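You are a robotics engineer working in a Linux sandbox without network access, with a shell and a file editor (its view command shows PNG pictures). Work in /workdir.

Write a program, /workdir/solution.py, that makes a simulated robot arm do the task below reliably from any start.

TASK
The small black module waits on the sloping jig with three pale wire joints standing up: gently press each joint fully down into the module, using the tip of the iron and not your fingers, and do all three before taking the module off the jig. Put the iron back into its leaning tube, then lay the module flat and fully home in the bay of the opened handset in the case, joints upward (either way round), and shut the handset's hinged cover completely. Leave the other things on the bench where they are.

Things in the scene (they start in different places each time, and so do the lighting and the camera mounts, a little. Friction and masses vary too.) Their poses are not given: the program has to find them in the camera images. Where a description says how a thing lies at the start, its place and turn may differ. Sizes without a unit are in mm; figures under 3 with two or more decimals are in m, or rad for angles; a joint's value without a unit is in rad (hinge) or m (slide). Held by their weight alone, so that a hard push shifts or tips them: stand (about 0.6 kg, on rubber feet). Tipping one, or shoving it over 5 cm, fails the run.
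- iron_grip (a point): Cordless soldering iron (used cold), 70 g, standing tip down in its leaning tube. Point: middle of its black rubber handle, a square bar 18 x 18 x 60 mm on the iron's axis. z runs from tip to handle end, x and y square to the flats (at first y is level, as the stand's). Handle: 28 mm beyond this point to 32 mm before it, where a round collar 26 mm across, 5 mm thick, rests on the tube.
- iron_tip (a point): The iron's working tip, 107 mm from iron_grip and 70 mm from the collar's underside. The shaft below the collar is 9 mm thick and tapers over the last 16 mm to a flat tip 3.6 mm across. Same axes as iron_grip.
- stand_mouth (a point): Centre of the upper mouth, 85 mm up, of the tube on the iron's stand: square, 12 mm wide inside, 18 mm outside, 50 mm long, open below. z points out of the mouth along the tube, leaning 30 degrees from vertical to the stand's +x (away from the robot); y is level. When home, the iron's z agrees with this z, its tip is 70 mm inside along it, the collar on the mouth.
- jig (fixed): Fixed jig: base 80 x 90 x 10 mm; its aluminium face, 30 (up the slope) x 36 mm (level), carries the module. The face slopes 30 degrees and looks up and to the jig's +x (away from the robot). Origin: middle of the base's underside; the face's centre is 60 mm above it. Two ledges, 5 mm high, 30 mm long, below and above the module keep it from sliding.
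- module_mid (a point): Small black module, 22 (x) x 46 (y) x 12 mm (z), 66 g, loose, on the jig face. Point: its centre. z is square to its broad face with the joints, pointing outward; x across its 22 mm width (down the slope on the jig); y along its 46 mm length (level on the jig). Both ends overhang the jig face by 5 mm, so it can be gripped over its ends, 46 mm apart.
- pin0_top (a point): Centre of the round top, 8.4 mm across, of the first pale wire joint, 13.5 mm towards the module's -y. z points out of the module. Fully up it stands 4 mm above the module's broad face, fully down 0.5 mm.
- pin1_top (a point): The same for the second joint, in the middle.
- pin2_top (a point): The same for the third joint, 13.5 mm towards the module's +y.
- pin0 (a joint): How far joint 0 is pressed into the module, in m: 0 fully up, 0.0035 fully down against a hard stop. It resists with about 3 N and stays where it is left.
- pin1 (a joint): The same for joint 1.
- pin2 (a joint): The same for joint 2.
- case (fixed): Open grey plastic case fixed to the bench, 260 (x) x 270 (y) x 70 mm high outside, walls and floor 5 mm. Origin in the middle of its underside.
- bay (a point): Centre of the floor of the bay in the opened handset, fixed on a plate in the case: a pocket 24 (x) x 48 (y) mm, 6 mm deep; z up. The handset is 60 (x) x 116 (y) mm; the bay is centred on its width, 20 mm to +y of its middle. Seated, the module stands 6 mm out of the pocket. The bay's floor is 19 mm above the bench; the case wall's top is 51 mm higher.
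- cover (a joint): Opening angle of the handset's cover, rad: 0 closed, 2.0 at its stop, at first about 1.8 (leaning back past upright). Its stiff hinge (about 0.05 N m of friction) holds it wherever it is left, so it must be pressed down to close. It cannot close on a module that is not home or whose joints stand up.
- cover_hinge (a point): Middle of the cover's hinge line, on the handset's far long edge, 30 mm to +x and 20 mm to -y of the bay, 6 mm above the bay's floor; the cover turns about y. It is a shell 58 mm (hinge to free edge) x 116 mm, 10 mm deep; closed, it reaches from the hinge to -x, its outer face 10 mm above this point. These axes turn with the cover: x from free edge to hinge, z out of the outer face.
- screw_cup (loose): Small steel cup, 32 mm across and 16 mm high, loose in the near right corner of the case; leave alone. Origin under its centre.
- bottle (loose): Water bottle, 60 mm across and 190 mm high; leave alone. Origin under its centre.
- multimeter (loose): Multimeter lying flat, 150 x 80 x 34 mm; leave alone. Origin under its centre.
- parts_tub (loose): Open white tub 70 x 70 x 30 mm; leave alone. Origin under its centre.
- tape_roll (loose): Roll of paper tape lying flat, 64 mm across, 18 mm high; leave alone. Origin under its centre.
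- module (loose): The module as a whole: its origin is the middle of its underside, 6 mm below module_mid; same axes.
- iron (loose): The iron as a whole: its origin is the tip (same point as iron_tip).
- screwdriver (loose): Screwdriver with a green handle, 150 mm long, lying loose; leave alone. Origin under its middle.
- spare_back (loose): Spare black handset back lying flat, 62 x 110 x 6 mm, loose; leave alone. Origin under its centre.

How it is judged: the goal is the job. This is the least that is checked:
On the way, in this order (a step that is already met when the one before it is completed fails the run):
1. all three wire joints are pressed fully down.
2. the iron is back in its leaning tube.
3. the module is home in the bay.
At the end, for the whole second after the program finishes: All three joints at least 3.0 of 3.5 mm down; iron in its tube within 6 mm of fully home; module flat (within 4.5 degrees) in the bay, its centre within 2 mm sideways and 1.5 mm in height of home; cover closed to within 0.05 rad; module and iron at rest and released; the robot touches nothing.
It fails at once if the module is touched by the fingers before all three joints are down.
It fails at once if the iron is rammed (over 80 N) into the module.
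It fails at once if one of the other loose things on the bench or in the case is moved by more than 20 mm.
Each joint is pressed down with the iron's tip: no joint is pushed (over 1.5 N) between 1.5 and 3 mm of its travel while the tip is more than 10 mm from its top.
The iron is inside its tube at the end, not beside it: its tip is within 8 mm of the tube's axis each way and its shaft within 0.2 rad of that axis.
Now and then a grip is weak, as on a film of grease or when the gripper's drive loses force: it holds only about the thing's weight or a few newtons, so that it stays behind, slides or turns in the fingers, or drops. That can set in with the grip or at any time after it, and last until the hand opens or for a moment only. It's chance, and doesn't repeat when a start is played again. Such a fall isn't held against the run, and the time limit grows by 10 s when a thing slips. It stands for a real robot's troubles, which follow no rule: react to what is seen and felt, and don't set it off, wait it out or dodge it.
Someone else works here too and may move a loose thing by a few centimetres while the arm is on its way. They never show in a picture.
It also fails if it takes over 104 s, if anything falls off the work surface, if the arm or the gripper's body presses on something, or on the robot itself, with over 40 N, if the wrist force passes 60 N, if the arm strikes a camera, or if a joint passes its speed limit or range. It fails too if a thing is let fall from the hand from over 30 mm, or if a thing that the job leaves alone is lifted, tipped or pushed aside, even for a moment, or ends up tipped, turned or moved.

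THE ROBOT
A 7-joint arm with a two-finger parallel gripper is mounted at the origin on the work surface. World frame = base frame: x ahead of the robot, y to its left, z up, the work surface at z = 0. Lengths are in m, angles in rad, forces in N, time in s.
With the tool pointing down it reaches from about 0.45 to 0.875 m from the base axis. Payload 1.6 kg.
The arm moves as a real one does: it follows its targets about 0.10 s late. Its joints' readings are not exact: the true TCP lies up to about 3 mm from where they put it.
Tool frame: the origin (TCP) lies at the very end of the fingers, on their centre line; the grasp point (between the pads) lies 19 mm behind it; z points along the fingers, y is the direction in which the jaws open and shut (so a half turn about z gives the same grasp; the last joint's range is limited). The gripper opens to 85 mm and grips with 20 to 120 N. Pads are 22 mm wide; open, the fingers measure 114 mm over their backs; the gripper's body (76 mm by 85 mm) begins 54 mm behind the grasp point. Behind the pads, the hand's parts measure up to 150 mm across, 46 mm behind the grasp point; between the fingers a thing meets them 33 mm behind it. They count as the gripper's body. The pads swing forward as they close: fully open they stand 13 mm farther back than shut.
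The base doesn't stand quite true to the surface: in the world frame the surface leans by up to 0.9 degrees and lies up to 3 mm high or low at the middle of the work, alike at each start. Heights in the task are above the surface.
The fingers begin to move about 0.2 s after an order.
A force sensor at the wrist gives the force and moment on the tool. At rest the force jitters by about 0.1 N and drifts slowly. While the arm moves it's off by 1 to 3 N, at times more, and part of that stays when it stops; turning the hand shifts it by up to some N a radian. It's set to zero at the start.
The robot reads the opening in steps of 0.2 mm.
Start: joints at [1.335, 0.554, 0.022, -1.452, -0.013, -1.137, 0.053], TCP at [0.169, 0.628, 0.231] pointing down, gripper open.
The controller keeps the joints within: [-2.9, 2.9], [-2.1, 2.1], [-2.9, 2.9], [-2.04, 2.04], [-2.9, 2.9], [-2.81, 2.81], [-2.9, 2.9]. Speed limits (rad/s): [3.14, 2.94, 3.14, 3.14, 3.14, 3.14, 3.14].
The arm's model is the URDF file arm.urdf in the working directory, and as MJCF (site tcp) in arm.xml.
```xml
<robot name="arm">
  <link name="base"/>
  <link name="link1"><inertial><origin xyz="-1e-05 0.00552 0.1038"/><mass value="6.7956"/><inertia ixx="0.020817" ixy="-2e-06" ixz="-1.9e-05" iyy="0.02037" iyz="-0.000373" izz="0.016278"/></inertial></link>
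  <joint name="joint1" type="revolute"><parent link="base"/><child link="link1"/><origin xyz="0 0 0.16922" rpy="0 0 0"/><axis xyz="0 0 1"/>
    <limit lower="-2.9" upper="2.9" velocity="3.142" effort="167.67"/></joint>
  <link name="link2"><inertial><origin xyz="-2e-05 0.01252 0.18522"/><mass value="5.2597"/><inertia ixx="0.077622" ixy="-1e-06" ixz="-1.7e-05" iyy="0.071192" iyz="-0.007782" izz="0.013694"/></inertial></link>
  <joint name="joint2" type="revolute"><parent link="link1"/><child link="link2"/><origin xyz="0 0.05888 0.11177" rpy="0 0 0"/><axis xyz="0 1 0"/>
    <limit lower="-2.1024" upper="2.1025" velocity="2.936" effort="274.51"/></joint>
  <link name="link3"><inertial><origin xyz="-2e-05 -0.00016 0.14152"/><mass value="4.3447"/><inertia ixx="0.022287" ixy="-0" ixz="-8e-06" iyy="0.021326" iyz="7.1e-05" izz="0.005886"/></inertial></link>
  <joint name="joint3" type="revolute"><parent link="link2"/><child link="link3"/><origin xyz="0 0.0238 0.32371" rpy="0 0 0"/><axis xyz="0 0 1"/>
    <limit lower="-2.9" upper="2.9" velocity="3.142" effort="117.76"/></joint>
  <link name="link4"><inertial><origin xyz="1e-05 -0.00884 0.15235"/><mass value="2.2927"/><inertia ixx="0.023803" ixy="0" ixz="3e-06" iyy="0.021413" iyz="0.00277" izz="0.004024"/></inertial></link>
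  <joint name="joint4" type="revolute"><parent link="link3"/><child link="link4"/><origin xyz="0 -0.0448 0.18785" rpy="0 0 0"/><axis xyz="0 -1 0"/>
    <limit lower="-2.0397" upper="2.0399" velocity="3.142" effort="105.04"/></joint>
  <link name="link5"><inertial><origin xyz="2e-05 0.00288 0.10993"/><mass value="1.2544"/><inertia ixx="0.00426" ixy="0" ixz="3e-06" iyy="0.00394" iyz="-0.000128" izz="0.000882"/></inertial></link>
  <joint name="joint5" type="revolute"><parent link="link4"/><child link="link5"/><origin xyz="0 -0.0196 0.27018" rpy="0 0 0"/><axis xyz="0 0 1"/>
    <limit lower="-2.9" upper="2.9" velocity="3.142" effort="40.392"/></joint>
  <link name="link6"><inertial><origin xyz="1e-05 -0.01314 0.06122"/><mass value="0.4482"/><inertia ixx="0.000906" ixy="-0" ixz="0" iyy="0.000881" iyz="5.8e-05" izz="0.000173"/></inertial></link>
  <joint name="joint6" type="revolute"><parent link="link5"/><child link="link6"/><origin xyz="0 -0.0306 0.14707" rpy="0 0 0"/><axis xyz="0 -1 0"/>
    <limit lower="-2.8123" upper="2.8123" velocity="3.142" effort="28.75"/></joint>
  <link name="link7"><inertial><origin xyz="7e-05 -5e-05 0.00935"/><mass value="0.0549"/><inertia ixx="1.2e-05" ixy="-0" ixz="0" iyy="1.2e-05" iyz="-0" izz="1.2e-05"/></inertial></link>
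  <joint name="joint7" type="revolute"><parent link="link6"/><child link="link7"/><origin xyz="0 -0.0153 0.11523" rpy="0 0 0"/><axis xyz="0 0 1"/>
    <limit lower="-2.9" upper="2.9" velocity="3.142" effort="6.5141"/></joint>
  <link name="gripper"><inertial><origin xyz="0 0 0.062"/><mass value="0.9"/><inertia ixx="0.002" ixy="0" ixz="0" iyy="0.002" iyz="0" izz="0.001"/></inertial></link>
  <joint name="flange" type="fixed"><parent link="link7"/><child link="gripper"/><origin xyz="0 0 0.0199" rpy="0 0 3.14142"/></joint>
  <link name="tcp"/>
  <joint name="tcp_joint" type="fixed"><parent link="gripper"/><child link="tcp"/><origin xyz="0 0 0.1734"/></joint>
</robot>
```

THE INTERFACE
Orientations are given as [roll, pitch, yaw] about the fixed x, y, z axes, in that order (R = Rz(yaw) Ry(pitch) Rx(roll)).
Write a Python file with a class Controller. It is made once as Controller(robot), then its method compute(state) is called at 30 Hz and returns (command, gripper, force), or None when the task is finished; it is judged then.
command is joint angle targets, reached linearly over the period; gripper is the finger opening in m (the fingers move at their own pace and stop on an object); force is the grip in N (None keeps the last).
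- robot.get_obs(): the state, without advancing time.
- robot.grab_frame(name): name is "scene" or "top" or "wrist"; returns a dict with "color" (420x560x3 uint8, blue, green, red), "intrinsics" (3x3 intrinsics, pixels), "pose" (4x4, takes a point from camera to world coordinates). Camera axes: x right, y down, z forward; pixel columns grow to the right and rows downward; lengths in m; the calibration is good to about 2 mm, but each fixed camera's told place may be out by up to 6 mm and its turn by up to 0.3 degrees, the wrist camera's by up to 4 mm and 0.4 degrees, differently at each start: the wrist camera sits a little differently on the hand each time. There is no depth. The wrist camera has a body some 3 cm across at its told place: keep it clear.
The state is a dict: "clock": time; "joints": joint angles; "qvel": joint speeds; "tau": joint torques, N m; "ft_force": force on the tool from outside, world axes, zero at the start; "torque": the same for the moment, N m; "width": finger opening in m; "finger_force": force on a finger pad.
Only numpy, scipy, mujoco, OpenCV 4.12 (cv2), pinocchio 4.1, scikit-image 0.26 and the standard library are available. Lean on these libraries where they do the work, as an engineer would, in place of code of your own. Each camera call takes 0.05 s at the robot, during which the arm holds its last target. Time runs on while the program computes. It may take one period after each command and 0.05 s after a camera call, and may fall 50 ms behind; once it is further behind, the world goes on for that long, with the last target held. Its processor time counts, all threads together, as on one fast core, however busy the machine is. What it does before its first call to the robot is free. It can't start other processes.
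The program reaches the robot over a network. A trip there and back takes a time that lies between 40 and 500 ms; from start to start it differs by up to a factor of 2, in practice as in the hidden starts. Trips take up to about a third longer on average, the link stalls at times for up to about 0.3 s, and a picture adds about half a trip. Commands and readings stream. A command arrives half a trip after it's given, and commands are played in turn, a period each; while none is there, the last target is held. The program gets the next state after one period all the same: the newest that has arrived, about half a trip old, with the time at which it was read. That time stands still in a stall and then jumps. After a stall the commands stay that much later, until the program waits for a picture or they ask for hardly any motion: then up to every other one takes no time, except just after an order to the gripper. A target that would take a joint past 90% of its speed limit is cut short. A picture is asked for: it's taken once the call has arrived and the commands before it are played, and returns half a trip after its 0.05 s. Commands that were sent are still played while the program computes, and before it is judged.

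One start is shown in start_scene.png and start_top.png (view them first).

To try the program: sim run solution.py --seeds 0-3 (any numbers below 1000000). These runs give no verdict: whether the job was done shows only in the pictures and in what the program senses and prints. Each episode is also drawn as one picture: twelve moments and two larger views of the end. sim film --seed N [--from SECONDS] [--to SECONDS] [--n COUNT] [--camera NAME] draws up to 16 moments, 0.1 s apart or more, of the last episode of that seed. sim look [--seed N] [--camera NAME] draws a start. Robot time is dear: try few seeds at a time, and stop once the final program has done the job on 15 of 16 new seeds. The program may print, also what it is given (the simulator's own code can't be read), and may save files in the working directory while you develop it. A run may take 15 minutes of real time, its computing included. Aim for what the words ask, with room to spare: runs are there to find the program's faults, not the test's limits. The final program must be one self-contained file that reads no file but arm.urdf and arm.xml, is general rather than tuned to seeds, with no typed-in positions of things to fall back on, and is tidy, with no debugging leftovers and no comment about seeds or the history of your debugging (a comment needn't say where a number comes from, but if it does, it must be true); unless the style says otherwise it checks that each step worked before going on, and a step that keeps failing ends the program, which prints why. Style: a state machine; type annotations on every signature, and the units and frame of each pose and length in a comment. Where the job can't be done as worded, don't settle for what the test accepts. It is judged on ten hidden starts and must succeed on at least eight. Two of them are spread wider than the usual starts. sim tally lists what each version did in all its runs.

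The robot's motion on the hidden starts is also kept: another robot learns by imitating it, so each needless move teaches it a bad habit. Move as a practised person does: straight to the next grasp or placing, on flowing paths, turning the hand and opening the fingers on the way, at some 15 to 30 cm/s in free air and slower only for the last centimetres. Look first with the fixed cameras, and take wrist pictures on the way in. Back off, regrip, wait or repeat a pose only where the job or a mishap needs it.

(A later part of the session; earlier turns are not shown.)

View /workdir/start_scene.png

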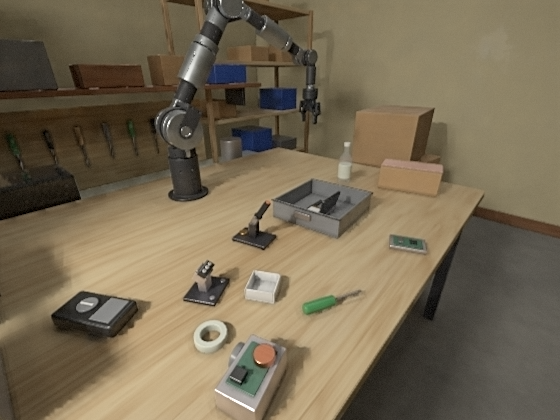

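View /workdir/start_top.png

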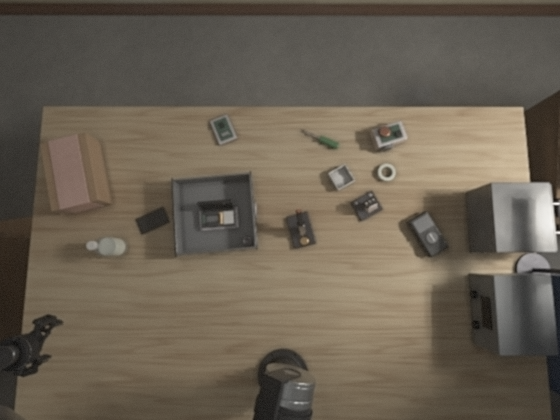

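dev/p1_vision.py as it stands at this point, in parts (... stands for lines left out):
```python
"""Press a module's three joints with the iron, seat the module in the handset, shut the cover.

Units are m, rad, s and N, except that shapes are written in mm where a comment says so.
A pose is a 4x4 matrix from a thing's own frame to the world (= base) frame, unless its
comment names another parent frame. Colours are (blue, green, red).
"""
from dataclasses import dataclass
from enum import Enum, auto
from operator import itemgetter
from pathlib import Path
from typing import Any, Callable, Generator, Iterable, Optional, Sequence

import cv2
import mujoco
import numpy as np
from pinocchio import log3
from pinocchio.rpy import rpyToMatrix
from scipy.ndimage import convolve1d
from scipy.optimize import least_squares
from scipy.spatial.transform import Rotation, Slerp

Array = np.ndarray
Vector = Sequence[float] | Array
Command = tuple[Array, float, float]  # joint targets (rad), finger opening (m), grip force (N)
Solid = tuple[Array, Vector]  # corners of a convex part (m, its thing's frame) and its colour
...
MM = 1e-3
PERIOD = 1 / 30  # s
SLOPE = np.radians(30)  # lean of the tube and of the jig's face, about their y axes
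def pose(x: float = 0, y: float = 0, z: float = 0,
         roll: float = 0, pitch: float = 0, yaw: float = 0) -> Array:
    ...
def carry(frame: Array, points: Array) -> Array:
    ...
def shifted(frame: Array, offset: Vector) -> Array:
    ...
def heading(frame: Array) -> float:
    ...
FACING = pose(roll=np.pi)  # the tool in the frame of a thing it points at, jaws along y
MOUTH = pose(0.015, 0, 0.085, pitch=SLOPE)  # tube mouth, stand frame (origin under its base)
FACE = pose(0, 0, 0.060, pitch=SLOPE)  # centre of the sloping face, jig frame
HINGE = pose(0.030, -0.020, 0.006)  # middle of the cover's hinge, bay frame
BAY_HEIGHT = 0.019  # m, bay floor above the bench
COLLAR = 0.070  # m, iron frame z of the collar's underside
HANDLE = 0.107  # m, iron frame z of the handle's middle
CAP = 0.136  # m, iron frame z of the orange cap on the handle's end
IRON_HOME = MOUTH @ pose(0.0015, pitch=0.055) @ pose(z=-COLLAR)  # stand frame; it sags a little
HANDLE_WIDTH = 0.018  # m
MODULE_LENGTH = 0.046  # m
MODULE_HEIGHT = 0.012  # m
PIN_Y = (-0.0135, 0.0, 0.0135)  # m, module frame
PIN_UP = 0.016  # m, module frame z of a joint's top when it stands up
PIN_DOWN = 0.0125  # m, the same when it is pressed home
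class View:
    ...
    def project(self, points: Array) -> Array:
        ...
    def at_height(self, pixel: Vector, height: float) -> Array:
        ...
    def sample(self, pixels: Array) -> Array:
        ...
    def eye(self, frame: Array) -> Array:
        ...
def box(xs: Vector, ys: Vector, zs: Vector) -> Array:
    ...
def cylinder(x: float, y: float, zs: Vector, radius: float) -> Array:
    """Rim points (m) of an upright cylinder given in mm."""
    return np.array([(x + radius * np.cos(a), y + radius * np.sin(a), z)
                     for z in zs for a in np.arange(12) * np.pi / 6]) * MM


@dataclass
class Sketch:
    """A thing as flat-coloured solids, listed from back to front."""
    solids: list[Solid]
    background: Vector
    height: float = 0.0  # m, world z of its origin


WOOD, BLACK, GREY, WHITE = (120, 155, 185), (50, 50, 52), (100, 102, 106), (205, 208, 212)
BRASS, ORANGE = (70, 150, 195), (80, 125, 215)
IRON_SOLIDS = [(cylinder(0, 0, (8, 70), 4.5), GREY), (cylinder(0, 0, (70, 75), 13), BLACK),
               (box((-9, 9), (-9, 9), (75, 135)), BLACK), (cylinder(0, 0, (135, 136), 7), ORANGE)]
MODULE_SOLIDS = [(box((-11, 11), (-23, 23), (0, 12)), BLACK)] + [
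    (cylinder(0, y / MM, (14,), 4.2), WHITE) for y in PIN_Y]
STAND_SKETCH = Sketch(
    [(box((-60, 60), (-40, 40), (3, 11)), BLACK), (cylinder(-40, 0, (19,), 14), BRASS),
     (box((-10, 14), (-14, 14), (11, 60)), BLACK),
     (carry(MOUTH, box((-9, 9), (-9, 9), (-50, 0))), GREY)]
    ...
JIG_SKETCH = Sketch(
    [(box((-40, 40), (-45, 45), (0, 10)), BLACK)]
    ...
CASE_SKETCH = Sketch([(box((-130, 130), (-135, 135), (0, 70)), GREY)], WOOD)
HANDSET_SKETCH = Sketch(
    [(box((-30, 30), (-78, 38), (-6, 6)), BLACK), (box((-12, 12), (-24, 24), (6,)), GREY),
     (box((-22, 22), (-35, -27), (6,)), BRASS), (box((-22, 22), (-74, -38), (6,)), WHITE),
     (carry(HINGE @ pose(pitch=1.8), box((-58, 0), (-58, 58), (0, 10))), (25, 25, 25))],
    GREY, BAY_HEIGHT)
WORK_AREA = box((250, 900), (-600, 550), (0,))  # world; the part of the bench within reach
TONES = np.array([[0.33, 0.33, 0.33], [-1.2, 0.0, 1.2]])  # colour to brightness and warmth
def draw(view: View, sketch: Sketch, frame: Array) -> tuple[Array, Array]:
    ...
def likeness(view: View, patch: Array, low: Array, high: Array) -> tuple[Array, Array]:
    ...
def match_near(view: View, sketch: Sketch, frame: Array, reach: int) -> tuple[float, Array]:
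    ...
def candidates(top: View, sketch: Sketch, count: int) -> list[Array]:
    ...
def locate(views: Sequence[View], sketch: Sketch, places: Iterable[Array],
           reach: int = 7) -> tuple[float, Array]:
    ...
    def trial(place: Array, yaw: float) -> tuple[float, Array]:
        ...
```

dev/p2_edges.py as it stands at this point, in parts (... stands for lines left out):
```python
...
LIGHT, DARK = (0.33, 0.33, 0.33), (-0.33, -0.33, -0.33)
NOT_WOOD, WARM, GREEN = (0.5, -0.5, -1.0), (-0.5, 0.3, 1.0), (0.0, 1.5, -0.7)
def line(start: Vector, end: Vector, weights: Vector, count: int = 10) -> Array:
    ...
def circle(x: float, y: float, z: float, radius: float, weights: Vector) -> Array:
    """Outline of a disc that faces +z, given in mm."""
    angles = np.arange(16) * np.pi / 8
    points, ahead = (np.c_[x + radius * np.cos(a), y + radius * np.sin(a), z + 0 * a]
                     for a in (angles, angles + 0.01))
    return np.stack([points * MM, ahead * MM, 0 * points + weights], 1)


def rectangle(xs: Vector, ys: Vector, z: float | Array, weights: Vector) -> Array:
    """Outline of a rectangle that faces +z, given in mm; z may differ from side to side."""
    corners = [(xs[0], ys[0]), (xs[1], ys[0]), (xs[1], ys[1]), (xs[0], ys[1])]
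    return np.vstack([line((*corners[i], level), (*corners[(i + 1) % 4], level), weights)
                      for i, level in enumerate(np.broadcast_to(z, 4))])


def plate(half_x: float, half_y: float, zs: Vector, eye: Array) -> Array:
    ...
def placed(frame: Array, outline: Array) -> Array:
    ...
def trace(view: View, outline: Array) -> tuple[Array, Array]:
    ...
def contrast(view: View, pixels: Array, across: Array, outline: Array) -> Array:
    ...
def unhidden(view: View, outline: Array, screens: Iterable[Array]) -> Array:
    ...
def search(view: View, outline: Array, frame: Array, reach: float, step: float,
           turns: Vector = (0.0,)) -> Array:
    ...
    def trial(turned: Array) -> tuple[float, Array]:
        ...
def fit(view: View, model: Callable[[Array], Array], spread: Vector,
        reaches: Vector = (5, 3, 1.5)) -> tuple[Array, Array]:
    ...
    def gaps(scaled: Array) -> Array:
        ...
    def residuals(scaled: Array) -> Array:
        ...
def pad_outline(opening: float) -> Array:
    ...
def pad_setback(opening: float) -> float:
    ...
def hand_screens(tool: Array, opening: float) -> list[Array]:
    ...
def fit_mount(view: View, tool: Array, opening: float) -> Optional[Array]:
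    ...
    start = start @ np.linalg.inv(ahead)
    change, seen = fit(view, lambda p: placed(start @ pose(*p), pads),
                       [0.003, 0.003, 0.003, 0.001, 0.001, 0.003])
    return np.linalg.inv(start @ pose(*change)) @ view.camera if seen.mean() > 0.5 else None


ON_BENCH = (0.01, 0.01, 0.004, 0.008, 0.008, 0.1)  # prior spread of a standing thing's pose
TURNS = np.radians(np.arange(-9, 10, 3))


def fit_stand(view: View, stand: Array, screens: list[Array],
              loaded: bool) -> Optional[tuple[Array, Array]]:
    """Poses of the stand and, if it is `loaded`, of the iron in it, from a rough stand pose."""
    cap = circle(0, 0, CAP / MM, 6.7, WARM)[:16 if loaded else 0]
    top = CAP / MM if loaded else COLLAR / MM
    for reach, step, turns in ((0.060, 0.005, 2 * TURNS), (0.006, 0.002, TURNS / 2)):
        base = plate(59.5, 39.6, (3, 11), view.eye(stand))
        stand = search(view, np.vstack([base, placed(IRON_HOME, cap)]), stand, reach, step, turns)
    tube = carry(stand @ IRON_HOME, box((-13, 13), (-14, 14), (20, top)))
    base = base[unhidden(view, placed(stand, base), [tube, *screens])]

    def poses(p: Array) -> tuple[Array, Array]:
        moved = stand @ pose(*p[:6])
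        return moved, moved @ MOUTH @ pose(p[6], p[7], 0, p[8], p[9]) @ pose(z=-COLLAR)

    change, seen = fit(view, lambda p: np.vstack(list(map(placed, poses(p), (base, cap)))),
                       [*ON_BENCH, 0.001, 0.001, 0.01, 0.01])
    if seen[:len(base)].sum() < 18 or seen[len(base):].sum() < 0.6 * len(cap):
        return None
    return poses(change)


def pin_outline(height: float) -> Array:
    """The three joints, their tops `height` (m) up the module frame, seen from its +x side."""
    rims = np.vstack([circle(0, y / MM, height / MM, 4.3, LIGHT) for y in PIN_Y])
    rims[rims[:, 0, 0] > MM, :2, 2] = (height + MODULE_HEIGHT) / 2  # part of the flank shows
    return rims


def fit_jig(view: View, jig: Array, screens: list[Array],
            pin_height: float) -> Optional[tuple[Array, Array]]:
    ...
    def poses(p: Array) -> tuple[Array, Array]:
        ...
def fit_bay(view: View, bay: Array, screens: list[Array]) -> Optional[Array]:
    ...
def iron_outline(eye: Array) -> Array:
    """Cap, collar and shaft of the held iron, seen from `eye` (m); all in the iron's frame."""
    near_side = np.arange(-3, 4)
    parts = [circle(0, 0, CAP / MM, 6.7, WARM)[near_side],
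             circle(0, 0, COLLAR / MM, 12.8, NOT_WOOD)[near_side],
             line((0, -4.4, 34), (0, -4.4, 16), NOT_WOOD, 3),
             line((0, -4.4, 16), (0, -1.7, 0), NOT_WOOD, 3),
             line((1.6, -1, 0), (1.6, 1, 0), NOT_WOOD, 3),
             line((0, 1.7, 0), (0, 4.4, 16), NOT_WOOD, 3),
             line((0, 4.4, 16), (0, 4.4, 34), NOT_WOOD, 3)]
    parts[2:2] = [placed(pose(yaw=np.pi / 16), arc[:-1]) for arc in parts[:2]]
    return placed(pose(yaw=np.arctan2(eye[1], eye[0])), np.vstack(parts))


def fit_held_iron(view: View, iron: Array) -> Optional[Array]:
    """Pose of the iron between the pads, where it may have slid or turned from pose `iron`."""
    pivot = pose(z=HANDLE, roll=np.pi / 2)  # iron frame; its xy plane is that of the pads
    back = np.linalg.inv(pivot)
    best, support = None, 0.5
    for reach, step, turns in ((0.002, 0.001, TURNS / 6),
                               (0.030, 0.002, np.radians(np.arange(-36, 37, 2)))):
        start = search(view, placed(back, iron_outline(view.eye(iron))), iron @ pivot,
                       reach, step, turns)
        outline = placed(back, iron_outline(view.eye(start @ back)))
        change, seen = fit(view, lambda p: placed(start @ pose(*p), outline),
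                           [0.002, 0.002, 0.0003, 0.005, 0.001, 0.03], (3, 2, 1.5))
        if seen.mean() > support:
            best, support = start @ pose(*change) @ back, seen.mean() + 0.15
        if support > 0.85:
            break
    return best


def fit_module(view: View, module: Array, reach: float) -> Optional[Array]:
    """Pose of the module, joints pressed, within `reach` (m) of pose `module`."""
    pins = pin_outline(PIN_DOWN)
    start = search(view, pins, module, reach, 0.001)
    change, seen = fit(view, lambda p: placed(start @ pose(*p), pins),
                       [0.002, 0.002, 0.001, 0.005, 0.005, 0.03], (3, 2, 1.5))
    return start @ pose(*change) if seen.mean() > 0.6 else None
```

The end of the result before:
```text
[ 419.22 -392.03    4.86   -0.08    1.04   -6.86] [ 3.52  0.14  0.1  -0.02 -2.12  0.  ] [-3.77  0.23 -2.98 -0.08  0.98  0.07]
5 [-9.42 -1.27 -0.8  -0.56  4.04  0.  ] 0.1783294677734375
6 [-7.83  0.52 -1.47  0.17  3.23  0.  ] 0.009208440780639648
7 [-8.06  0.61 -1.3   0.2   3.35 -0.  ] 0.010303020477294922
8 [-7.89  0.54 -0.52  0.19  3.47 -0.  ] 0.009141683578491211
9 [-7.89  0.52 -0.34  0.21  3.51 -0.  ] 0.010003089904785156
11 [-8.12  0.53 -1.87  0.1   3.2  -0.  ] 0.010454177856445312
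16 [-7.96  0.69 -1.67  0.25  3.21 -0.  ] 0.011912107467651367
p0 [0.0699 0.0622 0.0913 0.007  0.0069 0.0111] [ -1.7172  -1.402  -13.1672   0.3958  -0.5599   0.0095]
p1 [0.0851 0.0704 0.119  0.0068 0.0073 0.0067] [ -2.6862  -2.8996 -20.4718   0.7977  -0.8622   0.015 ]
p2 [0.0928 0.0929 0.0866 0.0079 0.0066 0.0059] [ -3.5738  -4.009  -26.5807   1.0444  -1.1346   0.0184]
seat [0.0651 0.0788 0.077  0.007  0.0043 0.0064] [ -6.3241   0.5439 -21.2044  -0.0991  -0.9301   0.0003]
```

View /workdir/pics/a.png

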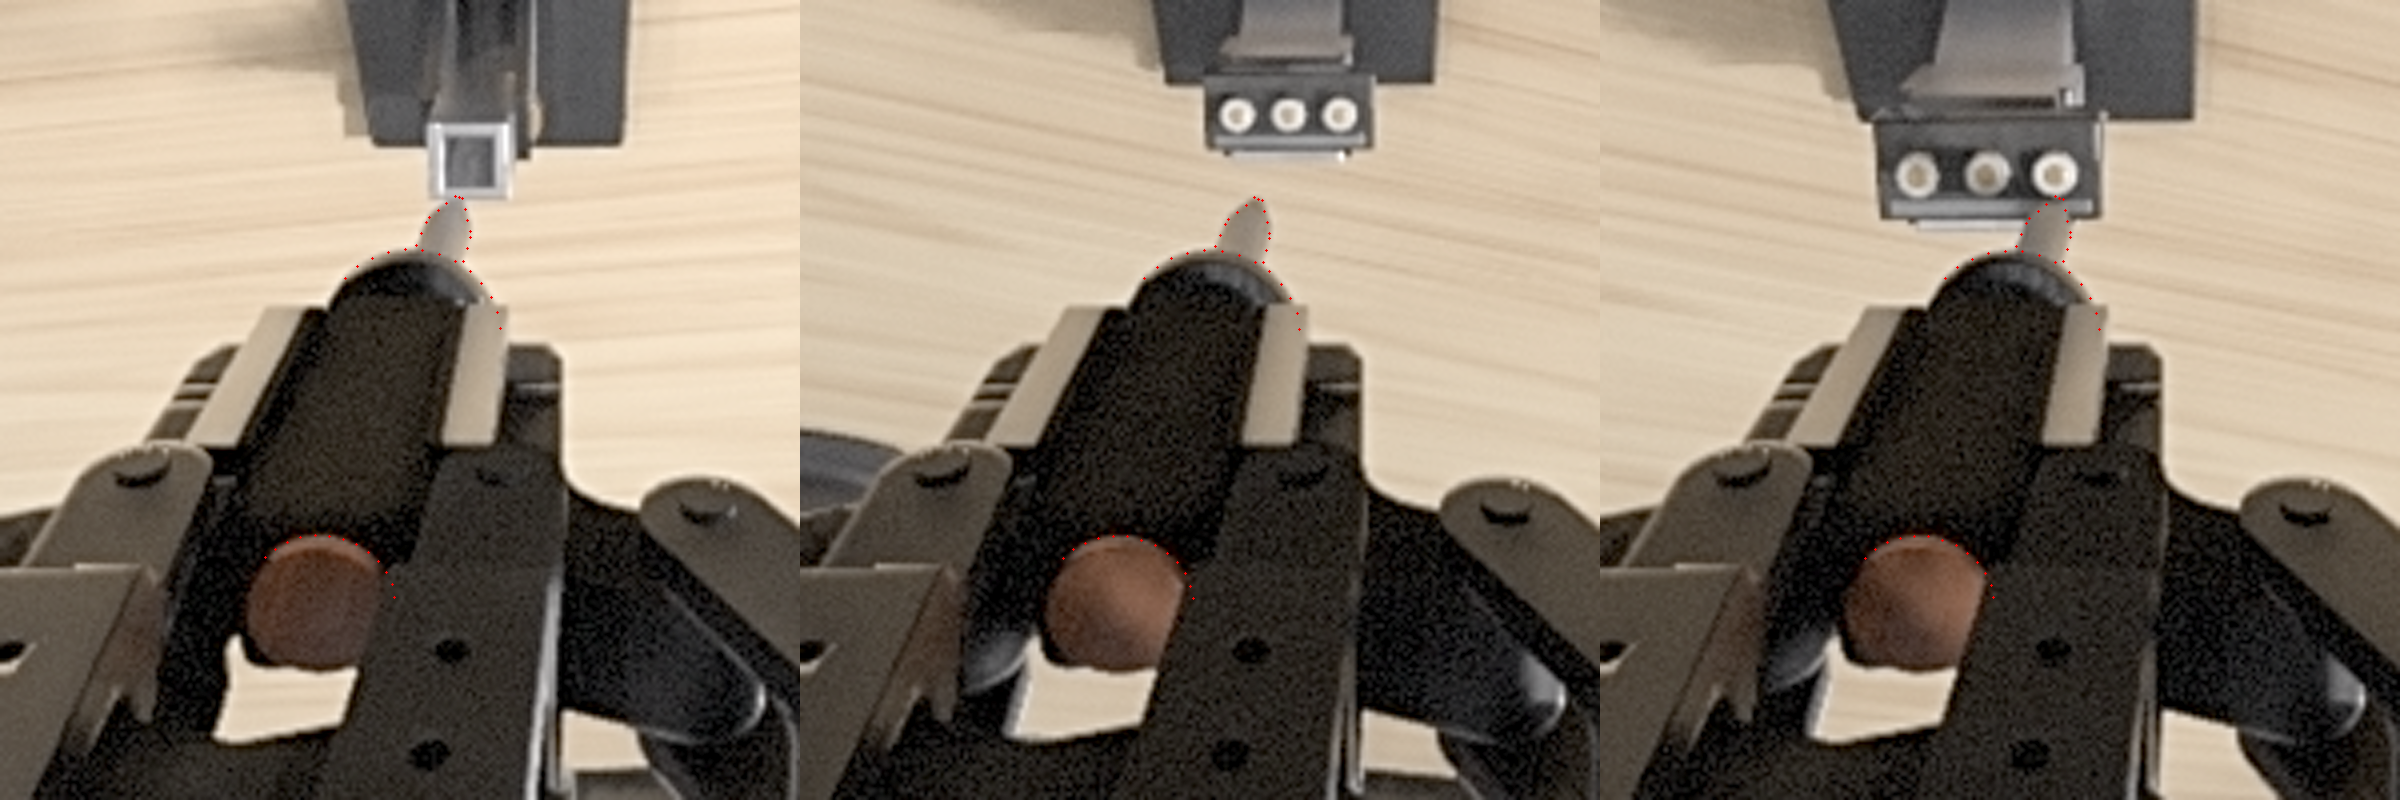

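```bash
cd /workdir/dev; export OMP_NUM_THREADS=1 OPENBLAS_NUM_THREADS=1; python - <<'E'
s=open('p1_vision.py').read()
s=s.replace("CAP = 0.136","CAP = 0.137").replace("(135, 136)","(135, 137)")
s+='''def survey(top: View, scene: View) -> Optional[tuple[Array, Array, Array]]:
    """Rough poses of the stand, the jig and the bay."""
    case = candidates(top, CASE_SKETCH, 1)
    bay = locate([top], HANDSET_SKETCH, case, 20)
    stands, jigs = ([locate([top, scene], sketch, [place]) for place in candidates(top, sketch, 6)
                     if np.linalg.norm(place - case[0]) > 0.15]
                    for sketch in (STAND_SKETCH, JIG_SKETCH))
    layouts = [(stand, jig, bay) for stand in stands for jig in jigs
               if np.linalg.norm(stand[1][:3, 3] - jig[1][:3, 3]) > 0.07
               and min(stand[0], jig[0], bay[0]) > 0.5]
    if not layouts:
        return None
    return tuple(frame for _, frame in max(layouts, key=lambda found: found[0][0] + found[1][0]))


'''
open('p1_vision.py','w').write(s)
s=open('p2_edges.py').read()
s=s.replace('''def rectangle(''','''def button(y: float, top: float, foot: float, radius: float, weights: Vector) -> Array:
    """Silhouette of a short upright cylinder (mm) seen from above and from its +x side."""
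    rim = circle(0, y, top, radius, weights)
    rim[rim[:, 0, 0] > MM, :2, 2] = foot * MM
    return rim


def rectangle(''',1)
s=s.replace('''    rims = np.vstack([circle(0, y / MM, height / MM, 4.3, LIGHT) for y in PIN_Y])
    rims[rims[:, 0, 0] > MM, :2, 2] = (height + MODULE_HEIGHT) / 2  # part of the flank shows
    return rims
''','''    lit = (height + MODULE_HEIGHT) / 2  # m; lower down, a joint's flank is in shadow
    return np.vstack([button(y / MM, height / MM, lit / MM, 4.3, LIGHT) for y in PIN_Y])
''')
s=s.replace("TURNS = np.radians(np.arange(-9, 10, 3))\n","TURNS = np.radians(np.arange(-9, 10, 3))\nCAP_OUTLINE = button(0, CAP / MM, 135, 6.9, WARM)  # iron frame\n")
s=s.replace("circle(0, 0, CAP / MM, 6.7, WARM)[:16 if loaded else 0]","CAP_OUTLINE if loaded else CAP_OUTLINE[:0]")
s=s.replace("moved @ MOUTH @ pose(p[6], p[7], 0, p[8], p[9]) @ pose(z=-COLLAR)","moved @ IRON_HOME @ pose(p[6], p[7], 0, p[8], p[9])").replace("[*ON_BENCH, 0.001, 0.001, 0.01, 0.01]","[*ON_BENCH, 0.0005, 0.001, 0.01, 0.005]")
a=s.index("    near_side =");b=s.index("def fit_held_iron")
s=s[:a]+'''    collar = circle(0, 0, COLLAR / MM, 12.8, NOT_WOOD)[np.arange(-3, 2)]
    flanks = np.vstack([collar, placed(pose(yaw=-np.pi / 16), collar),
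                        line((0, -4.4, 34), (0, -4.4, 16), NOT_WOOD, 3),
                        line((0, -4.4, 16), (0, -1.7, 0), NOT_WOOD, 3),
                        line((1.6, -1, 0), (1.6, 1, 0), NOT_WOOD, 3),
                        line((0, 1.7, 0), (0, 4.4, 16), NOT_WOOD, 3),
                        line((0, 4.4, 16), (0, 4.4, 34), NOT_WOOD, 3)])
    return np.vstack([np.delete(CAP_OUTLINE, [4, 5, 6], axis=0),  # a finger hides these points
                      placed(pose(yaw=np.arctan2(eye[1], eye[0])), flanks)])


'''+s[b:]
open('p2_edges.py','w').write(s)
E
cat > p4_ctl.py <<'E'
def iron_grasp(lean: float) -> Array:
    """Tool pose in the iron's frame, the hand `lean` (rad) more upright than the iron."""
    return pose(z=HANDLE, pitch=-lean) @ pose(z=-0.019) @ FACING


def module_grasp(lean: float) -> Array:
    """Tool pose in the module's frame: the pads end short of the part that enters the bay."""
    return pose(z=0.0068, pitch=-lean) @ pose(z=-pad_setback(MODULE_LENGTH)) @ FACING


def gap_to_path(point: Array, start: Array, end: Array) -> float:
    """Level distance (m) from a world point to the straight way between two others."""
    return float(np.linalg.norm(np.linspace(start, end, 40)[:, :2] - point[:2], axis=1).min())


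# ---------------------------------------------------------------- the job

class State(Enum):
    SURVEY = auto()
    TAKE_IRON = auto()
    PRESS_JOINTS = auto()
    STOW_IRON = auto()
    TAKE_MODULE = auto()
    SEAT_MODULE = auto()
    CHECK_MODULE = auto()
    CLOSE_COVER = auto()
    DONE = auto()


Motion = Generator[Command, None, bool]
Step = Generator[Command, None, State]

MAX_VISITS = 6  # of any one state
LEANS = np.radians([0, 4, 8, 12, 16, 20])  # ways to hold the hand more upright for more reach
FLANGE = 0.1734  # m behind the TCP; the moment is measured about this point
STIFFNESS = 8000.0  # N/m, of the arm when its target lies inside something solid
OPEN, AROUND_HANDLE, AROUND_MODULE = 0.085, 0.042, 0.060  # m, finger openings
IRON_GRIP, MODULE_GRIP = 70.0, 35.0  # N


class Controller:
    """State machine; each state is a generator that yields commands and returns the next state."""

    def __init__(self, robot: Any) -> None:
        self.robot = robot
        self.arm = Arm()
        self.sensed: dict[str, Any] = robot.get_obs()
        self.joints = np.array(self.sensed["joints"])  # rad, latest target
        self.target = self.arm.tool(self.joints)  # pose of the tool at that target
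        self.opening, self.grip = OPEN, IRON_GRIP  # m, N
        self.wrenches: deque[Array] = deque(maxlen=4)  # latest force and moment, world axes
        self.told_mount = np.eye(4)  # wrist camera as told, tool frame
        self.mount_error = np.eye(4)  # true wrist camera, frame of the told one
        self.stand = self.jig = self.bay = np.eye(4)  # poses, set by the survey
        self.grasp = np.eye(4)  # the tool in the frame of the thing it holds
        self.held_width = 0.0  # m, of that thing; 0 while the hand is empty
        self.standing = list(PIN_Y)  # joints still to be pressed
        self.trouble = ""
        self.commands = self.run()

    def compute(self, state: dict[str, Any]) -> Optional[Command]:
        self.sensed = state
        self.wrenches.append(np.r_[state["ft_force"], state["torque"]])
        return next(self.commands, None)

    def run(self) -> Generator[Command, None, None]:
        steps: dict[State, Callable[[], Step]] = {
            State.SURVEY: self.survey_bench, State.TAKE_IRON: self.take_iron,
            State.PRESS_JOINTS: self.press_joints, State.STOW_IRON: self.stow_iron,
            State.TAKE_MODULE: self.take_module, State.SEAT_MODULE: self.seat_module,
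            State.CHECK_MODULE: self.check_module, State.CLOSE_COVER: self.close_cover}
        state, visits = State.SURVEY, Counter()
        try:
            while state is not State.DONE:
                visits[state] += 1
                if visits[state] > MAX_VISITS:
                    raise Failure(f"it keeps going wrong ({self.trouble})")
                state = yield from steps[state]()
            print(f"Job done after {self.sensed['clock']:.1f} s.")
        except Failure as failure:
            print(f"Giving up in {state.name}: {failure}.")

    def setback(self, trouble: str, state: State) -> State:
        """Report a mishap and name the state that deals with it."""
        self.trouble = trouble
        print(f"{self.sensed['clock']:.1f} s: {trouble}; next {state.name}")
        return state

    # ------------------------------------------------------------ sensing

    def picture(self, camera: str) -> View:
        frame = self.robot.grab_frame(camera)
        return View(frame["color"].astype(np.float32), np.array(frame["intrinsics"]),
                    np.array(frame["pose"]))

    def look(self, calibrate: bool = False) -> tuple[View, Array]:
        """A wrist picture and the tool's pose in it; with open fingers it can `calibrate`."""
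        view = self.picture("wrist")
        tool = view.camera @ np.linalg.inv(self.told_mount)
        if calibrate and (error := fit_mount(view, tool, self.sensed["width"])) is not None:
            self.mount_error = error
        view.camera = view.camera @ self.mount_error
        return view, tool

    def tool(self) -> Array:
        """Pose of the tool by the latest joint readings."""
        return self.arm.tool(self.sensed["joints"])

    def held(self, frame: Array) -> Array:
        """Position (m) of the held thing's origin in `frame`, by the latest joint readings."""
        return (np.linalg.inv(frame) @ self.tool() @ np.linalg.inv(self.grasp))[:3, 3]

    def wrench(self) -> Array:
        """Smoothed force (N) and moment (N m) on the tool, world axes."""
        return np.mean(self.wrenches, axis=0)

    def lost(self) -> bool:
        """Whether the fingers have closed past the thing they should hold."""
        return self.sensed["width"] < self.held_width - 0.006

    # ------------------------------------------------------------ moving

    def command(self) -> Command:
        return self.joints, self.opening, self.grip

    def wait(self, seconds: float, until: Callable[[], bool] = bool) -> Motion:
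        """Hold still for at most `seconds`; True once `until` holds."""
        for _ in range(round(seconds / PERIOD)):
            if until():
                return True
            yield self.command()
        return until()

    def step_to(self, tool: Array) -> Generator[Command, None, None]:
        """Go to a nearby tool pose in one period, or in more if a joint would be too fast."""
        joints = self.arm.solve(tool, self.joints)
        count = int(np.abs(joints - self.joints).max() / (2.0 * PERIOD)) + 1
        self.target = tool
        for between in np.linspace(self.joints, joints, count + 1)[1:]:
            self.joints = between
            yield self.command()

    def move(self, *legs: Leg, blend: float = 0.5, stop: Callable[[], bool] = bool) -> Motion:
        """Flow along the legs; brake and return False if `stop` holds or the load is lost."""
        path = flowing_path(self.target, legs, blend)
        for index, tool in enumerate(path):
            if self.lost() or stop():
                ahead = path[min(index + 2, len(path) - 1)]
                for share in (0.3, 0.35, 0.45, 0.6, 1.0):
                    yield from self.step_to(between_poses(self.target, ahead, share))
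                return False
            yield from self.step_to(tool)
        return True

    def via(self, tool: Array, height: float = 0.0) -> Array:
        """A tool pose to pass through: raised to `height` (m, world), upright enough to reach."""
        tool = shifted(tool, (0, 0, max(0.0, height - tool[2, 3])))
        return self.first_in_reach(lambda lean: [tool @ pose(pitch=lean)])[0]

    def first_in_reach(self, tools: Callable[[float], list[Array]]) -> list[Array]:
        """The tool poses for the least of LEANS at which the arm reaches them all."""
        options = [tools(lean) for lean in LEANS]
        return next((option for option in options if self.arm.reaches(*option)),
                    min(options, key=lambda option: abs(self.arm.span(option[0]) - 0.7)))

    def touch(self, direction: Array, travel: float, force: float, free: Array,
              lead: float = 0.002) -> Motion:
        """Creep along a world direction until it resists with `force` (N) beyond wrench `free`.

        The target never gets more than `lead` (m) ahead of the readings, which bounds the
        force whatever the link's delay. False if nothing was met within `travel` (m).
        """
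        start, depth = self.target, 0.0
        while not self.lost():
            reached = (self.tool() - start)[:3, 3] @ direction
            if (free[:3] - self.sensed["ft_force"]) @ direction > force:
                yield from self.step_to(shifted(start, direction * min(depth, reached + 0.0005)))
                return True
            if reached > travel:
                break
            depth = max(depth, min(depth + 0.012 * PERIOD, reached + lead))
            yield from self.step_to(shifted(start, direction * depth))
        return False

    def close_on(self, width: float, force: float) -> Motion:
        """Grip with `force` (N); True if the fingers stop at about `width` (m)."""
        self.opening, self.grip = 0.0, force
        yield from self.wait(0.3)
        yield from self.wait(1.0, lambda: self.sensed["finger_force"] > 0.6 * force)
        gripped = abs(self.sensed["width"] - width) < 0.004
        self.held_width = width if gripped else 0.0
        return gripped

    def release(self, opening: float) -> Motion:
        """Open the fingers to `opening` (m) and wait until they have let go."""
        clear = min(self.sensed["width"] + 0.003, opening - 0.002)
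        self.opening, self.held_width = opening, 0.0
        return (yield from self.wait(1.5, lambda: self.sensed["width"] > clear))

    # ------------------------------------------------------------ states

    def survey_bench(self) -> Step:
        layout = survey(self.picture("top"), self.picture("scene"))
        if layout is None:
            yield from self.wait(0.2)
            return self.setback("the stand, the jig or the handset is not in sight", State.SURVEY)
        self.stand, self.jig, self.bay = layout
        view = self.picture("wrist")
        self.told_mount = np.linalg.inv(self.tool()) @ view.camera
        if (error := fit_mount(view, self.tool(), self.sensed["width"])) is not None:
            self.mount_error = error
        return State.TAKE_IRON

    def iron_tools(self, iron: Array) -> list[Array]:
        """Tool poses on the stowed iron's axis: gripping it, looking at it, having drawn it."""
        return self.first_in_reach(lambda lean: [iron @ pose(z=out) @ iron_grasp(lean)
                                                 for out in (0.0, 0.065, 0.105)])

    def take_iron(self) -> Step:
        _, lookout, _ = self.iron_tools(self.stand @ IRON_HOME)
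        yield from self.move(*swing(self.target, lookout), (lookout, FAST), blend=0.7)
        view, tool = self.look(calibrate=self.opening == OPEN)
        found = fit_stand(view, self.stand, hand_screens(tool, self.opening), loaded=True)
        if found is None:
            return self.setback("the iron is not where it was", State.TAKE_IRON)
        self.stand, iron = found
        gripping, lookout, drawn = self.iron_tools(iron)
        self.grasp = np.linalg.inv(iron) @ gripping
        self.opening = AROUND_HANDLE
        yield from self.move((iron @ pose(z=0.055) @ self.grasp, BRISK), (gripping, BRISK),
                             blend=0.4)
        if (yield from self.close_on(HANDLE_WIDTH, IRON_GRIP)):
            return State.PRESS_JOINTS
        yield from self.release(AROUND_HANDLE)
        return self.setback("the fingers missed the handle", State.TAKE_IRON)

    def press_joints(self) -> Step:
        mouth, face = self.stand @ MOUTH, self.jig @ FACE
        lookout, = self.first_in_reach(
            lambda lean: [face @ pose(-0.008, 0, 0.058, pitch=-lean) @ self.grasp])
        legs = [(lookout, FAST)]
        if np.linalg.norm(self.held(mouth) - (0, 0, -COLLAR)) < 0.02:
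            iron = self.target @ np.linalg.inv(self.grasp)
            legs[:0] = [(iron @ pose(z=0.105) @ self.grasp, BRISK)]
        if not (yield from self.move(*legs)):
            raise Failure("iron lost")
        view, tool = self.look()
        iron = fit_held_iron(view, tool @ np.linalg.inv(self.grasp))
        found = fit_jig(view, self.jig, [], PIN_UP)
        if iron is None or found is None:
            return self.setback("the tip or the joints cannot be made out", State.PRESS_JOINTS)
        self.grasp = np.linalg.inv(iron) @ tool
        self.jig, module = found
        attitude = np.linalg.inv(module) @ iron  # the iron in the module's frame
        stand_y = carry(np.linalg.inv(module), mouth[:3, 3])[1]
        top, gap = PIN_UP, 0.003
        for y in sorted(self.standing, reverse=bool(stand_y < 0)):
            over, near = (module @ shifted(attitude, (0, y, z) - attitude[:3, 3]) @ self.grasp
                          for z in (top + gap + 0.003, top + gap))
            rise = max(0.0, (over - self.target)[:3, 3] @ module[:3, 2])
            yield from self.move((shifted(self.target, rise * module[:3, 2]), SLOW),
                                 (over, 0.1), (near, 0.025), blend=0.25)
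            bottom = yield from self.press(module)
            if bottom is not None:
                self.standing.remove(y)
                top, gap = bottom + PIN_UP - PIN_DOWN, 0.0015
        if self.standing:
            return self.setback("a joint did not go home", State.PRESS_JOINTS)
        return State.STOW_IRON

    def press(self, module: Array) -> Generator[Command, None, Optional[float]]:
        """Press the joint under the tip. If it gave way and then met its stop, return the
        tip's height there (m, module frame)."""
        normal, start = module[:3, 2], self.target
        yield from self.wait(0.8, lambda: np.linalg.norm((self.tool() - start)[:3, 3]) < 0.003)
        free = self.wrench()[:3]
        depth, met = 0.0, None  # m below the start: the target, and where the joint was met
        for _ in range(round(6 / PERIOD)):
            reached = (start - self.tool())[:3, 3] @ normal
            force = (self.sensed["ft_force"] - free) @ normal
            if force < 1.4:
                met = None
            elif met is None:
                met = reached
            if force > 6.0:
                return self.held(module)[2] if reached - met > 0.002 else None
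            if self.lost() or reached > 0.02:
                break
            stroke_left = met is None or depth < met + PIN_UP - PIN_DOWN + 0.0007
            depth = max(depth, min(depth + (0.009 if stroke_left else 0.001) * PERIOD,
                                   reached + 0.0035))
            yield from self.step_to(shifted(start, -depth * normal))
        return None

    def stow_iron(self) -> Step:
        lookout = self.via(self.stand @ MOUTH @ pose(-0.006, 0, 0.038) @ self.grasp)
        lifted = self.via(shifted(self.target, (self.jig @ FACE)[:3, 2] * 0.05))
        if not (yield from self.move((lifted, BRISK), (lookout, FAST))):
            raise Failure("iron lost")
        view, tool = self.look()
        iron = fit_held_iron(view, tool @ np.linalg.inv(self.grasp))
        found = fit_stand(view, self.stand, hand_screens(tool, HANDLE_WIDTH), loaded=False)
        if iron is None or found is None:
            raise Failure("the tip or the tube cannot be made out")
        self.grasp, self.stand = np.linalg.inv(iron) @ tool, found[0]
        mouth, free = self.stand @ MOUTH, self.wrench()

        def blocked() -> bool:
            return (self.wrench() - free)[:3] @ mouth[:3, 2] > 4.0

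        legs = [(mouth @ pose(z=z) @ self.grasp, speed) for z, speed in (
            (0.015, BRISK), (0.003, SLOW), (-0.006, 0.018), (0.003 - COLLAR, 0.09))]
        yield from self.move(*legs, blend=0.3, stop=blocked)
        yield from self.touch(-mouth[:3, 2], 0.008, 2.0, free)
        if self.held(mouth)[2] > 0.006 - COLLAR:
            raise Failure("blocked")
        yield from self.release(AROUND_MODULE)
        return State.TAKE_MODULE

    def take_module(self) -> Step:
        face = self.jig @ FACE
        gripping, lookout = self.first_in_reach(
            lambda lean: [face @ pose(z=out) @ module_grasp(lean) for out in (0.0, 0.045)])
        self.grasp = np.linalg.inv(face) @ gripping
        yield from self.move((self.via(self.target @ pose(z=-0.085)), BRISK * 1.4),
                             (self.via(lookout @ pose(z=-0.05), 0.165), FAST), (lookout, FAST))
        view, tool = self.look()
        found = fit_jig(view, self.jig, hand_screens(tool, self.opening), PIN_DOWN)
        if found is None:
            raise Failure("no module")
        self.jig, module = found
        yield from self.move((module @ pose(z=0.012) @ self.grasp, BRISK),
                             (module @ self.grasp, SLOW), blend=0.4)
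        if not (yield from self.close_on(MODULE_LENGTH, MODULE_GRIP)):
            raise Failure("missed module")
        return State.SEAT_MODULE

    def seat_module(self) -> Step:
        lookout = self.bay @ pose(-0.004, 0, 0.034) @ self.grasp
        cap = carry(self.stand @ IRON_HOME, np.array([0, 0, HANDLE]))
        past_iron = gap_to_path(cap, self.target[:3, 3], lookout[:3, 3]) < 0.13
        height = 0.19 if past_iron else 0.125
        lifted = self.via(self.target @ pose(z=-0.035))
        cruise = [self.via(lifted, height), self.via(lookout @ pose(-0.01), height)]
        if not (yield from self.move((lifted, 0.1), (cruise[0], FAST), (cruise[1], FAST),
                                     (lookout, 0.2))):
            raise Failure("module lost")
        view, tool = self.look()
        module = fit_module(view, tool @ np.linalg.inv(self.grasp), 0.005)
        screens = hand_screens(tool, MODULE_LENGTH) + [carry(module, MODULE_SOLIDS[0][0])]
        self.bay = fit_bay(view, self.bay, screens)
        self.grasp = np.linalg.inv(module) @ tool
        free, up = self.wrench(), self.bay[:3, 2]
        aim = np.zeros(2)  # m, bay frame
        for _ in range(5):
            yield from self.move((self.bay @ pose(*aim, 0.008) @ self.grasp, 0.08), blend=0.3)
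            yield from self.touch(-up, 0.012, 2.5, free)
            if self.held(self.bay)[2] < 0.003:
                yield from self.release(AROUND_MODULE)
                return State.CHECK_MODULE
            yield from self.wait(0.3)
            spot = contact_spot(self.wrench() - free, self.bay, FLANGE + 0.0045)
            self.setback(f"the module is on the bay's rim {spot}", State.SEAT_MODULE)
            aim -= 0.001 * np.clip(spot / (0.009, 0.02), -1, 1)
        raise Failure("no seat")

    def check_module(self) -> Step:
        yield from self.move((self.target @ pose(z=-0.03), BRISK),
                             (self.bay @ pose(0.008, -0.005, 0.082) @ FACING, 0.2), blend=0.4)
        self.opening = 0.0
        yield self.command()
        view, tool = self.look()
        self.bay = fit_bay(view, self.bay, [carry(self.bay, box((-13, 13), (-24, 24), (0, 12)))])
        module = fit_module(view, self.bay, 0.005)
        return State.CLOSE_COVER

    def close_cover(self) -> Step:
        hinge, free = self.bay @ HINGE, self.wrench()

        def pushing(angle: float) -> Array:
            """Tool pose with the pads' near corner on the cover's outer face at this angle."""
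            spot = carry(pose(pitch=angle), np.array([-0.046, 0, 0.010]))
            return hinge @ pose(*spot + (0.011, 0, 0)) @ FACING

        def blocked() -> bool:
            return np.linalg.norm((self.wrench() - free)[:3]) > 10.0

        legs = [(hinge @ pose(0.04, 0, 0.078) @ FACING, 0.2),
                (hinge @ pose(0.052, 0, 0.042) @ FACING, BRISK)]
        legs += [(pushing(angle), 0.09 if angle > 0.3 else 0.03)
                 for angle in np.linspace(1.6, 0.07, 13)]
        yield from self.move(*legs, blend=0.3, stop=blocked)
        yield from self.touch(-hinge[:3, 2], 0.008, 6.0, free)
        yield from self.move((self.target @ pose(z=-0.06), BRISK), blend=0.4)
        return State.DONE
E
cat >> p3_arm.py <<'E'
def between_poses(start: Array, end: Array, share: float) -> Array:
    """The pose a `share` of the straight way from one pose to another."""
    result = start + share * (end - start)
    result[:3, :3] = start[:3, :3] @ exp3(share * log3(start[:3, :3].T @ end[:3, :3]))
    return result


def swing(start: Array, end: Array) -> list[Leg]:
    """Legs that bend a long way between two tool poses around the base and over the bench."""
    if np.linalg.norm((end - start)[:2, 3]) < 0.3:
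        return []
    legs = []
    for share in np.linspace(0.1, 0.9, 9):
        tool = between_poses(start, end, share)
        bulge = np.sin(np.pi * share)
        middle = (start + end)[:2, 3] / 2
        tool[:2, 3] += bulge * middle * max(0.0, 0.48 / np.linalg.norm(middle) - 1)
        tool[2, 3] += 0.05 * np.sqrt(bulge)
        legs.append((tool, FAST))
    return legs


E
sed -i 's/^from pinocchio import log3/from pinocchio import exp3, log3/; s/^from dataclasses/from collections import Counter, deque\nfrom dataclasses/' p1_vision.py
cat > tail.py <<'E'

# ---- dev logging
import pickle, os, sys, traceback
np.set_printoptions(precision=2,suppress=True,linewidth=160)
def pr(T): return None if T is None else np.r_[T[:3,3]*1e3,Rotation.from_matrix(T[:3,:3]).as_euler('xyz',degrees=True)].round(1)
CALLS=[]
def wrap(n):
    f=globals()[n]
    def g(view,a,*b,**k):
        r=f(view,a,*b,**k);CALLS.append((n,(view.image.astype(np.uint8),view.intrinsics,view.camera),a,b,k,r))
        x=r[0] if isinstance(r,tuple) else r
        print('   ',n,None if x is None else pr(x if n=='fit_mount' else np.linalg.inv(a)@x), pr(np.linalg.inv(r[0]@(FACE if n=='fit_jig' else IRON_HOME))@r[1]) if isinstance(r,tuple) else '', 'z %.1f'%(x[2,3]*1e3) if x is not None else '')
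        return r
    globals()[n]=g
for n in ('fit_mount','fit_stand','fit_jig','fit_bay','fit_held_iron','fit_module'): wrap(n)
Base=Controller
class Controller(Base):
    def __init__(s,r):
        super().__init__(r);s.log=[];s.pics=[];s.weak=False
    def where(s):
        g=s.commands;o=[]
        while g is not None and hasattr(g,'gi_code'): o.append(g.gi_code.co_name);g=g.gi_yieldfrom
        return '/'.join(o[1:])
    def picture(s,c):
        v=super().picture(c);s.pics.append((c,s.sensed['clock'],v.image.astype(np.uint8),v.intrinsics,v.camera@(s.mount_error if c=='wrist' else np.eye(4))));return v
    def press(s,m,*a):
        n=len(s.log);r=yield from super().press(m,*a);print('    press',r,s.held(m)*1e3,'t %.1f'%s.sensed['clock']);return r
    def touch(s,*a,**k):
        w=s.log[-1][0];r=yield from super().touch(*a,**k)
        print('    touch',r,1e3*(s.held(s.stand@MOUTH) if 'stow' in w else s.held(s.bay) if 'seat' in w else (np.linalg.inv(s.bay@HINGE)@s.tool())[:3,3]),contact_spot(s.wrench()-a[3],s.bay,FLANGE+.0045)*1e3,'t %.1f'%s.sensed['clock']);return r
    def inject(s,c): return c
    def compute(s,st):
        try: c=super().compute(st)
        except Exception: print(traceback.format_exc());c=None
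        weak=s.held_width>0 and st['finger_force']<.5*s.grip
        if weak!=s.weak: print('    WEAK',weak,st['clock'],st['finger_force'],st['width'])
        s.weak=weak
        if c is None:
            s.picture('wrist');s.picture('scene');k=0
            while os.path.exists(f'/workdir/data/run_{k}.pkl'):k+=1
            pickle.dump((s.log,s.pics,CALLS),open(f'/workdir/data/run_{k}.pkl','wb'));print('    saved',k)
            return None
        s.log.append((s.where(),st,c));return s.inject(c)
E
cat >> p3_arm.py <<'E'
def contact_spot(wrench: Array, frame: Array, lever: float) -> Array:
    """Where (m, along `frame`'s x and y) a world wrench acts, `lever` (m) below the sensor."""
    force, moment = wrench.reshape(2, 3) @ frame[:3, :3]
    return (np.array([-moment[1], moment[0]]) - lever * force[:2]) / max(force[2], 1.0)


E
cat > build.sh <<'E'
cd /workdir/dev; cat p1_vision.py p2_edges.py p3_arm.py p4_ctl.py > ../solution.py; cp ../solution.py lib.py; cat ../solution.py tail.py $1 > ../probe.py
E
sh build.sh; cd ..; sim run probe.py --seeds 0-1
```

```text
seed 0: ran (37.16 s, 0.45 s of it while the program computed)
  peaks (forces smoothed over 0.04 s; joint_speed as a share of its limit): {'wrist_N': 18.08, 'joint_speed': 0.22}
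  printed:
        fit_mount [-0.6 -2.2  1.7 -0.   0.   0.2]  z 1.7
        fit_mount [-0.5 -2.1  1.7 -0.   0.   0.2]  z 1.7
        fit_stand [-8.  -1.5  5.2 -0.1  0.4  1. ] [-0.  -0.   0.  -0.  -0.1 -0. ] z 5.2
        fit_held_iron [-0.5  0.6  2.   0.3  0.6 -0. ]  z 116.8
        fit_jig [-8.8 -0.1  3.3  0.2  0.3 -0.1] [ 0.8 -1.3  0.   0.   0.  -0. ] z 3.3
        press 0.013742772701907296 [ 0.34 13.74 13.74] t 12.1
        press 0.01374740250925012 [ 0.22 -0.1  13.75] t 13.7
        press 0.01392975932170823 [  0.17 -13.6   13.93] t 15.3
        fit_held_iron [0.  0.  0.4 0.  0.2 0. ]  z 125.8
        fit_stand [ 0.   0.4  0.5 -0.  -0.1  0.1] [-0.  0.  0.  0.  0. -0.] z 5.7
        touch True [  0.2   -0.08 -68.2 ] [-125.59  -38.93] t 19.9
        fit_jig [ 1.1 -0.7  0.1  0.  -0.1  0. ] [ 0.6 -1.2 -0.   0.   0.  -0. ] z 3.4
        fit_module [ 0.1  0.4 -0.4  0.  -0.1 -0. ]  z 53.2
        fit_bay [-8.6 -3.  -0.8 -0.2  0.4  0.5]  z 18.2
        touch True [ 0.1  -0.18  0.34] [-34.94 -14.55] t 29.7
        fit_bay [-0.5  0.1 -0.2 -0.2  0.  -0. ]  z 18.0
        fit_module [ 0.6 -0.4 -0.2  0.  -0.   0. ]  z 17.9
        touch True [-34.52   0.17  11.27] [-18.68   1.46] t 34.4
    Job done after 35.2 s.
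        saved 1
seed 1: ran (34.02 s, 0.51 s of it while the program computed)
  peaks (forces smoothed over 0.04 s; joint_speed as a share of its limit): {'wrist_N': 21.21, 'joint_speed': 0.36}
  printed:
        fit_mount [ 3.4 -1.5  1.1 -0.   0.   0.1]  z 1.1
        fit_mount [ 3.4 -1.4  0.9  0.   0.   0.1]  z 0.9
        fit_stand None  
    4.9 s: the iron is not where it was; next TAKE_IRON
        fit_mount [ 3.4 -1.4  0.9  0.   0.   0.1]  z 0.9
        fit_stand [ 0.4 -8.1  4.7 -0.1  0.4  1. ] [ 0.1  0.3  0.  -0.3  0.  -0. ] z 4.7
        fit_held_iron [-0.6  0.2  2.2  0.1  0.7 -0. ]  z 115.4
        fit_jig [ -2.7 -10.6   4.7  -0.1   0.    0.6] [ 1.  -0.5  0.  -0.   0.   0.1] z 4.7
        WEAK True 10.7333 15.898882448673248 0.01785
        WEAK False 11.0333 68.06983351707458 0.017
        press 0.012823825924969029 [  0.18 -13.44  12.82] t 11.3
        press 0.012785122804372079 [ 0.34  0.59 12.79] t 12.9
        press 0.012715054930799746 [ 0.24 13.97 12.72] t 14.4
        fit_held_iron [ 2.4  0.2 -1.4  0.  -0.  -0. ]  z 124.2
        fit_stand [ 0.2 -0.   1.6 -0.1  0.2  0. ] [ 0. -0. -0.  0.  0. -0.] z 6.2
        touch True [  0.09  -0.07 -71.36] [-130.03    0.76] t 19.0
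        fit_jig [ 0.  -0.3 -1.4 -0.  -0.2  0.1] [ 0.7 -0.4  0.  -0.   0.   0. ] z 3.3
        fit_module [ 0.1  0.4  0.2  0.  -0.1 -0.1]  z 54.0
        fit_bay [-1.6 -9.3  0.8  0.2  0.4  1.3]  z 19.8
        touch True [ 0.63 -0.19  0.42] [ 11.24 -22.17] t 27.3
        fit_bay [-0.6 -0.1  0.1  0.6  0.5 -0.2]  z 19.9
        fit_module [ 0.9 -0.5 -0.6 -0.  -0.  -0.2]  z 19.2
        touch True [-34.62  -0.13  11.01] [ 16.96 -15.5 ] t 31.5
    Job done after 32.3 s.
        saved 0
seed 0 drawn, picture: /workdir/pics/film_20_0.png
seed 1 drawn, picture: /workdir/pics/film_20_1.png
2 run
```

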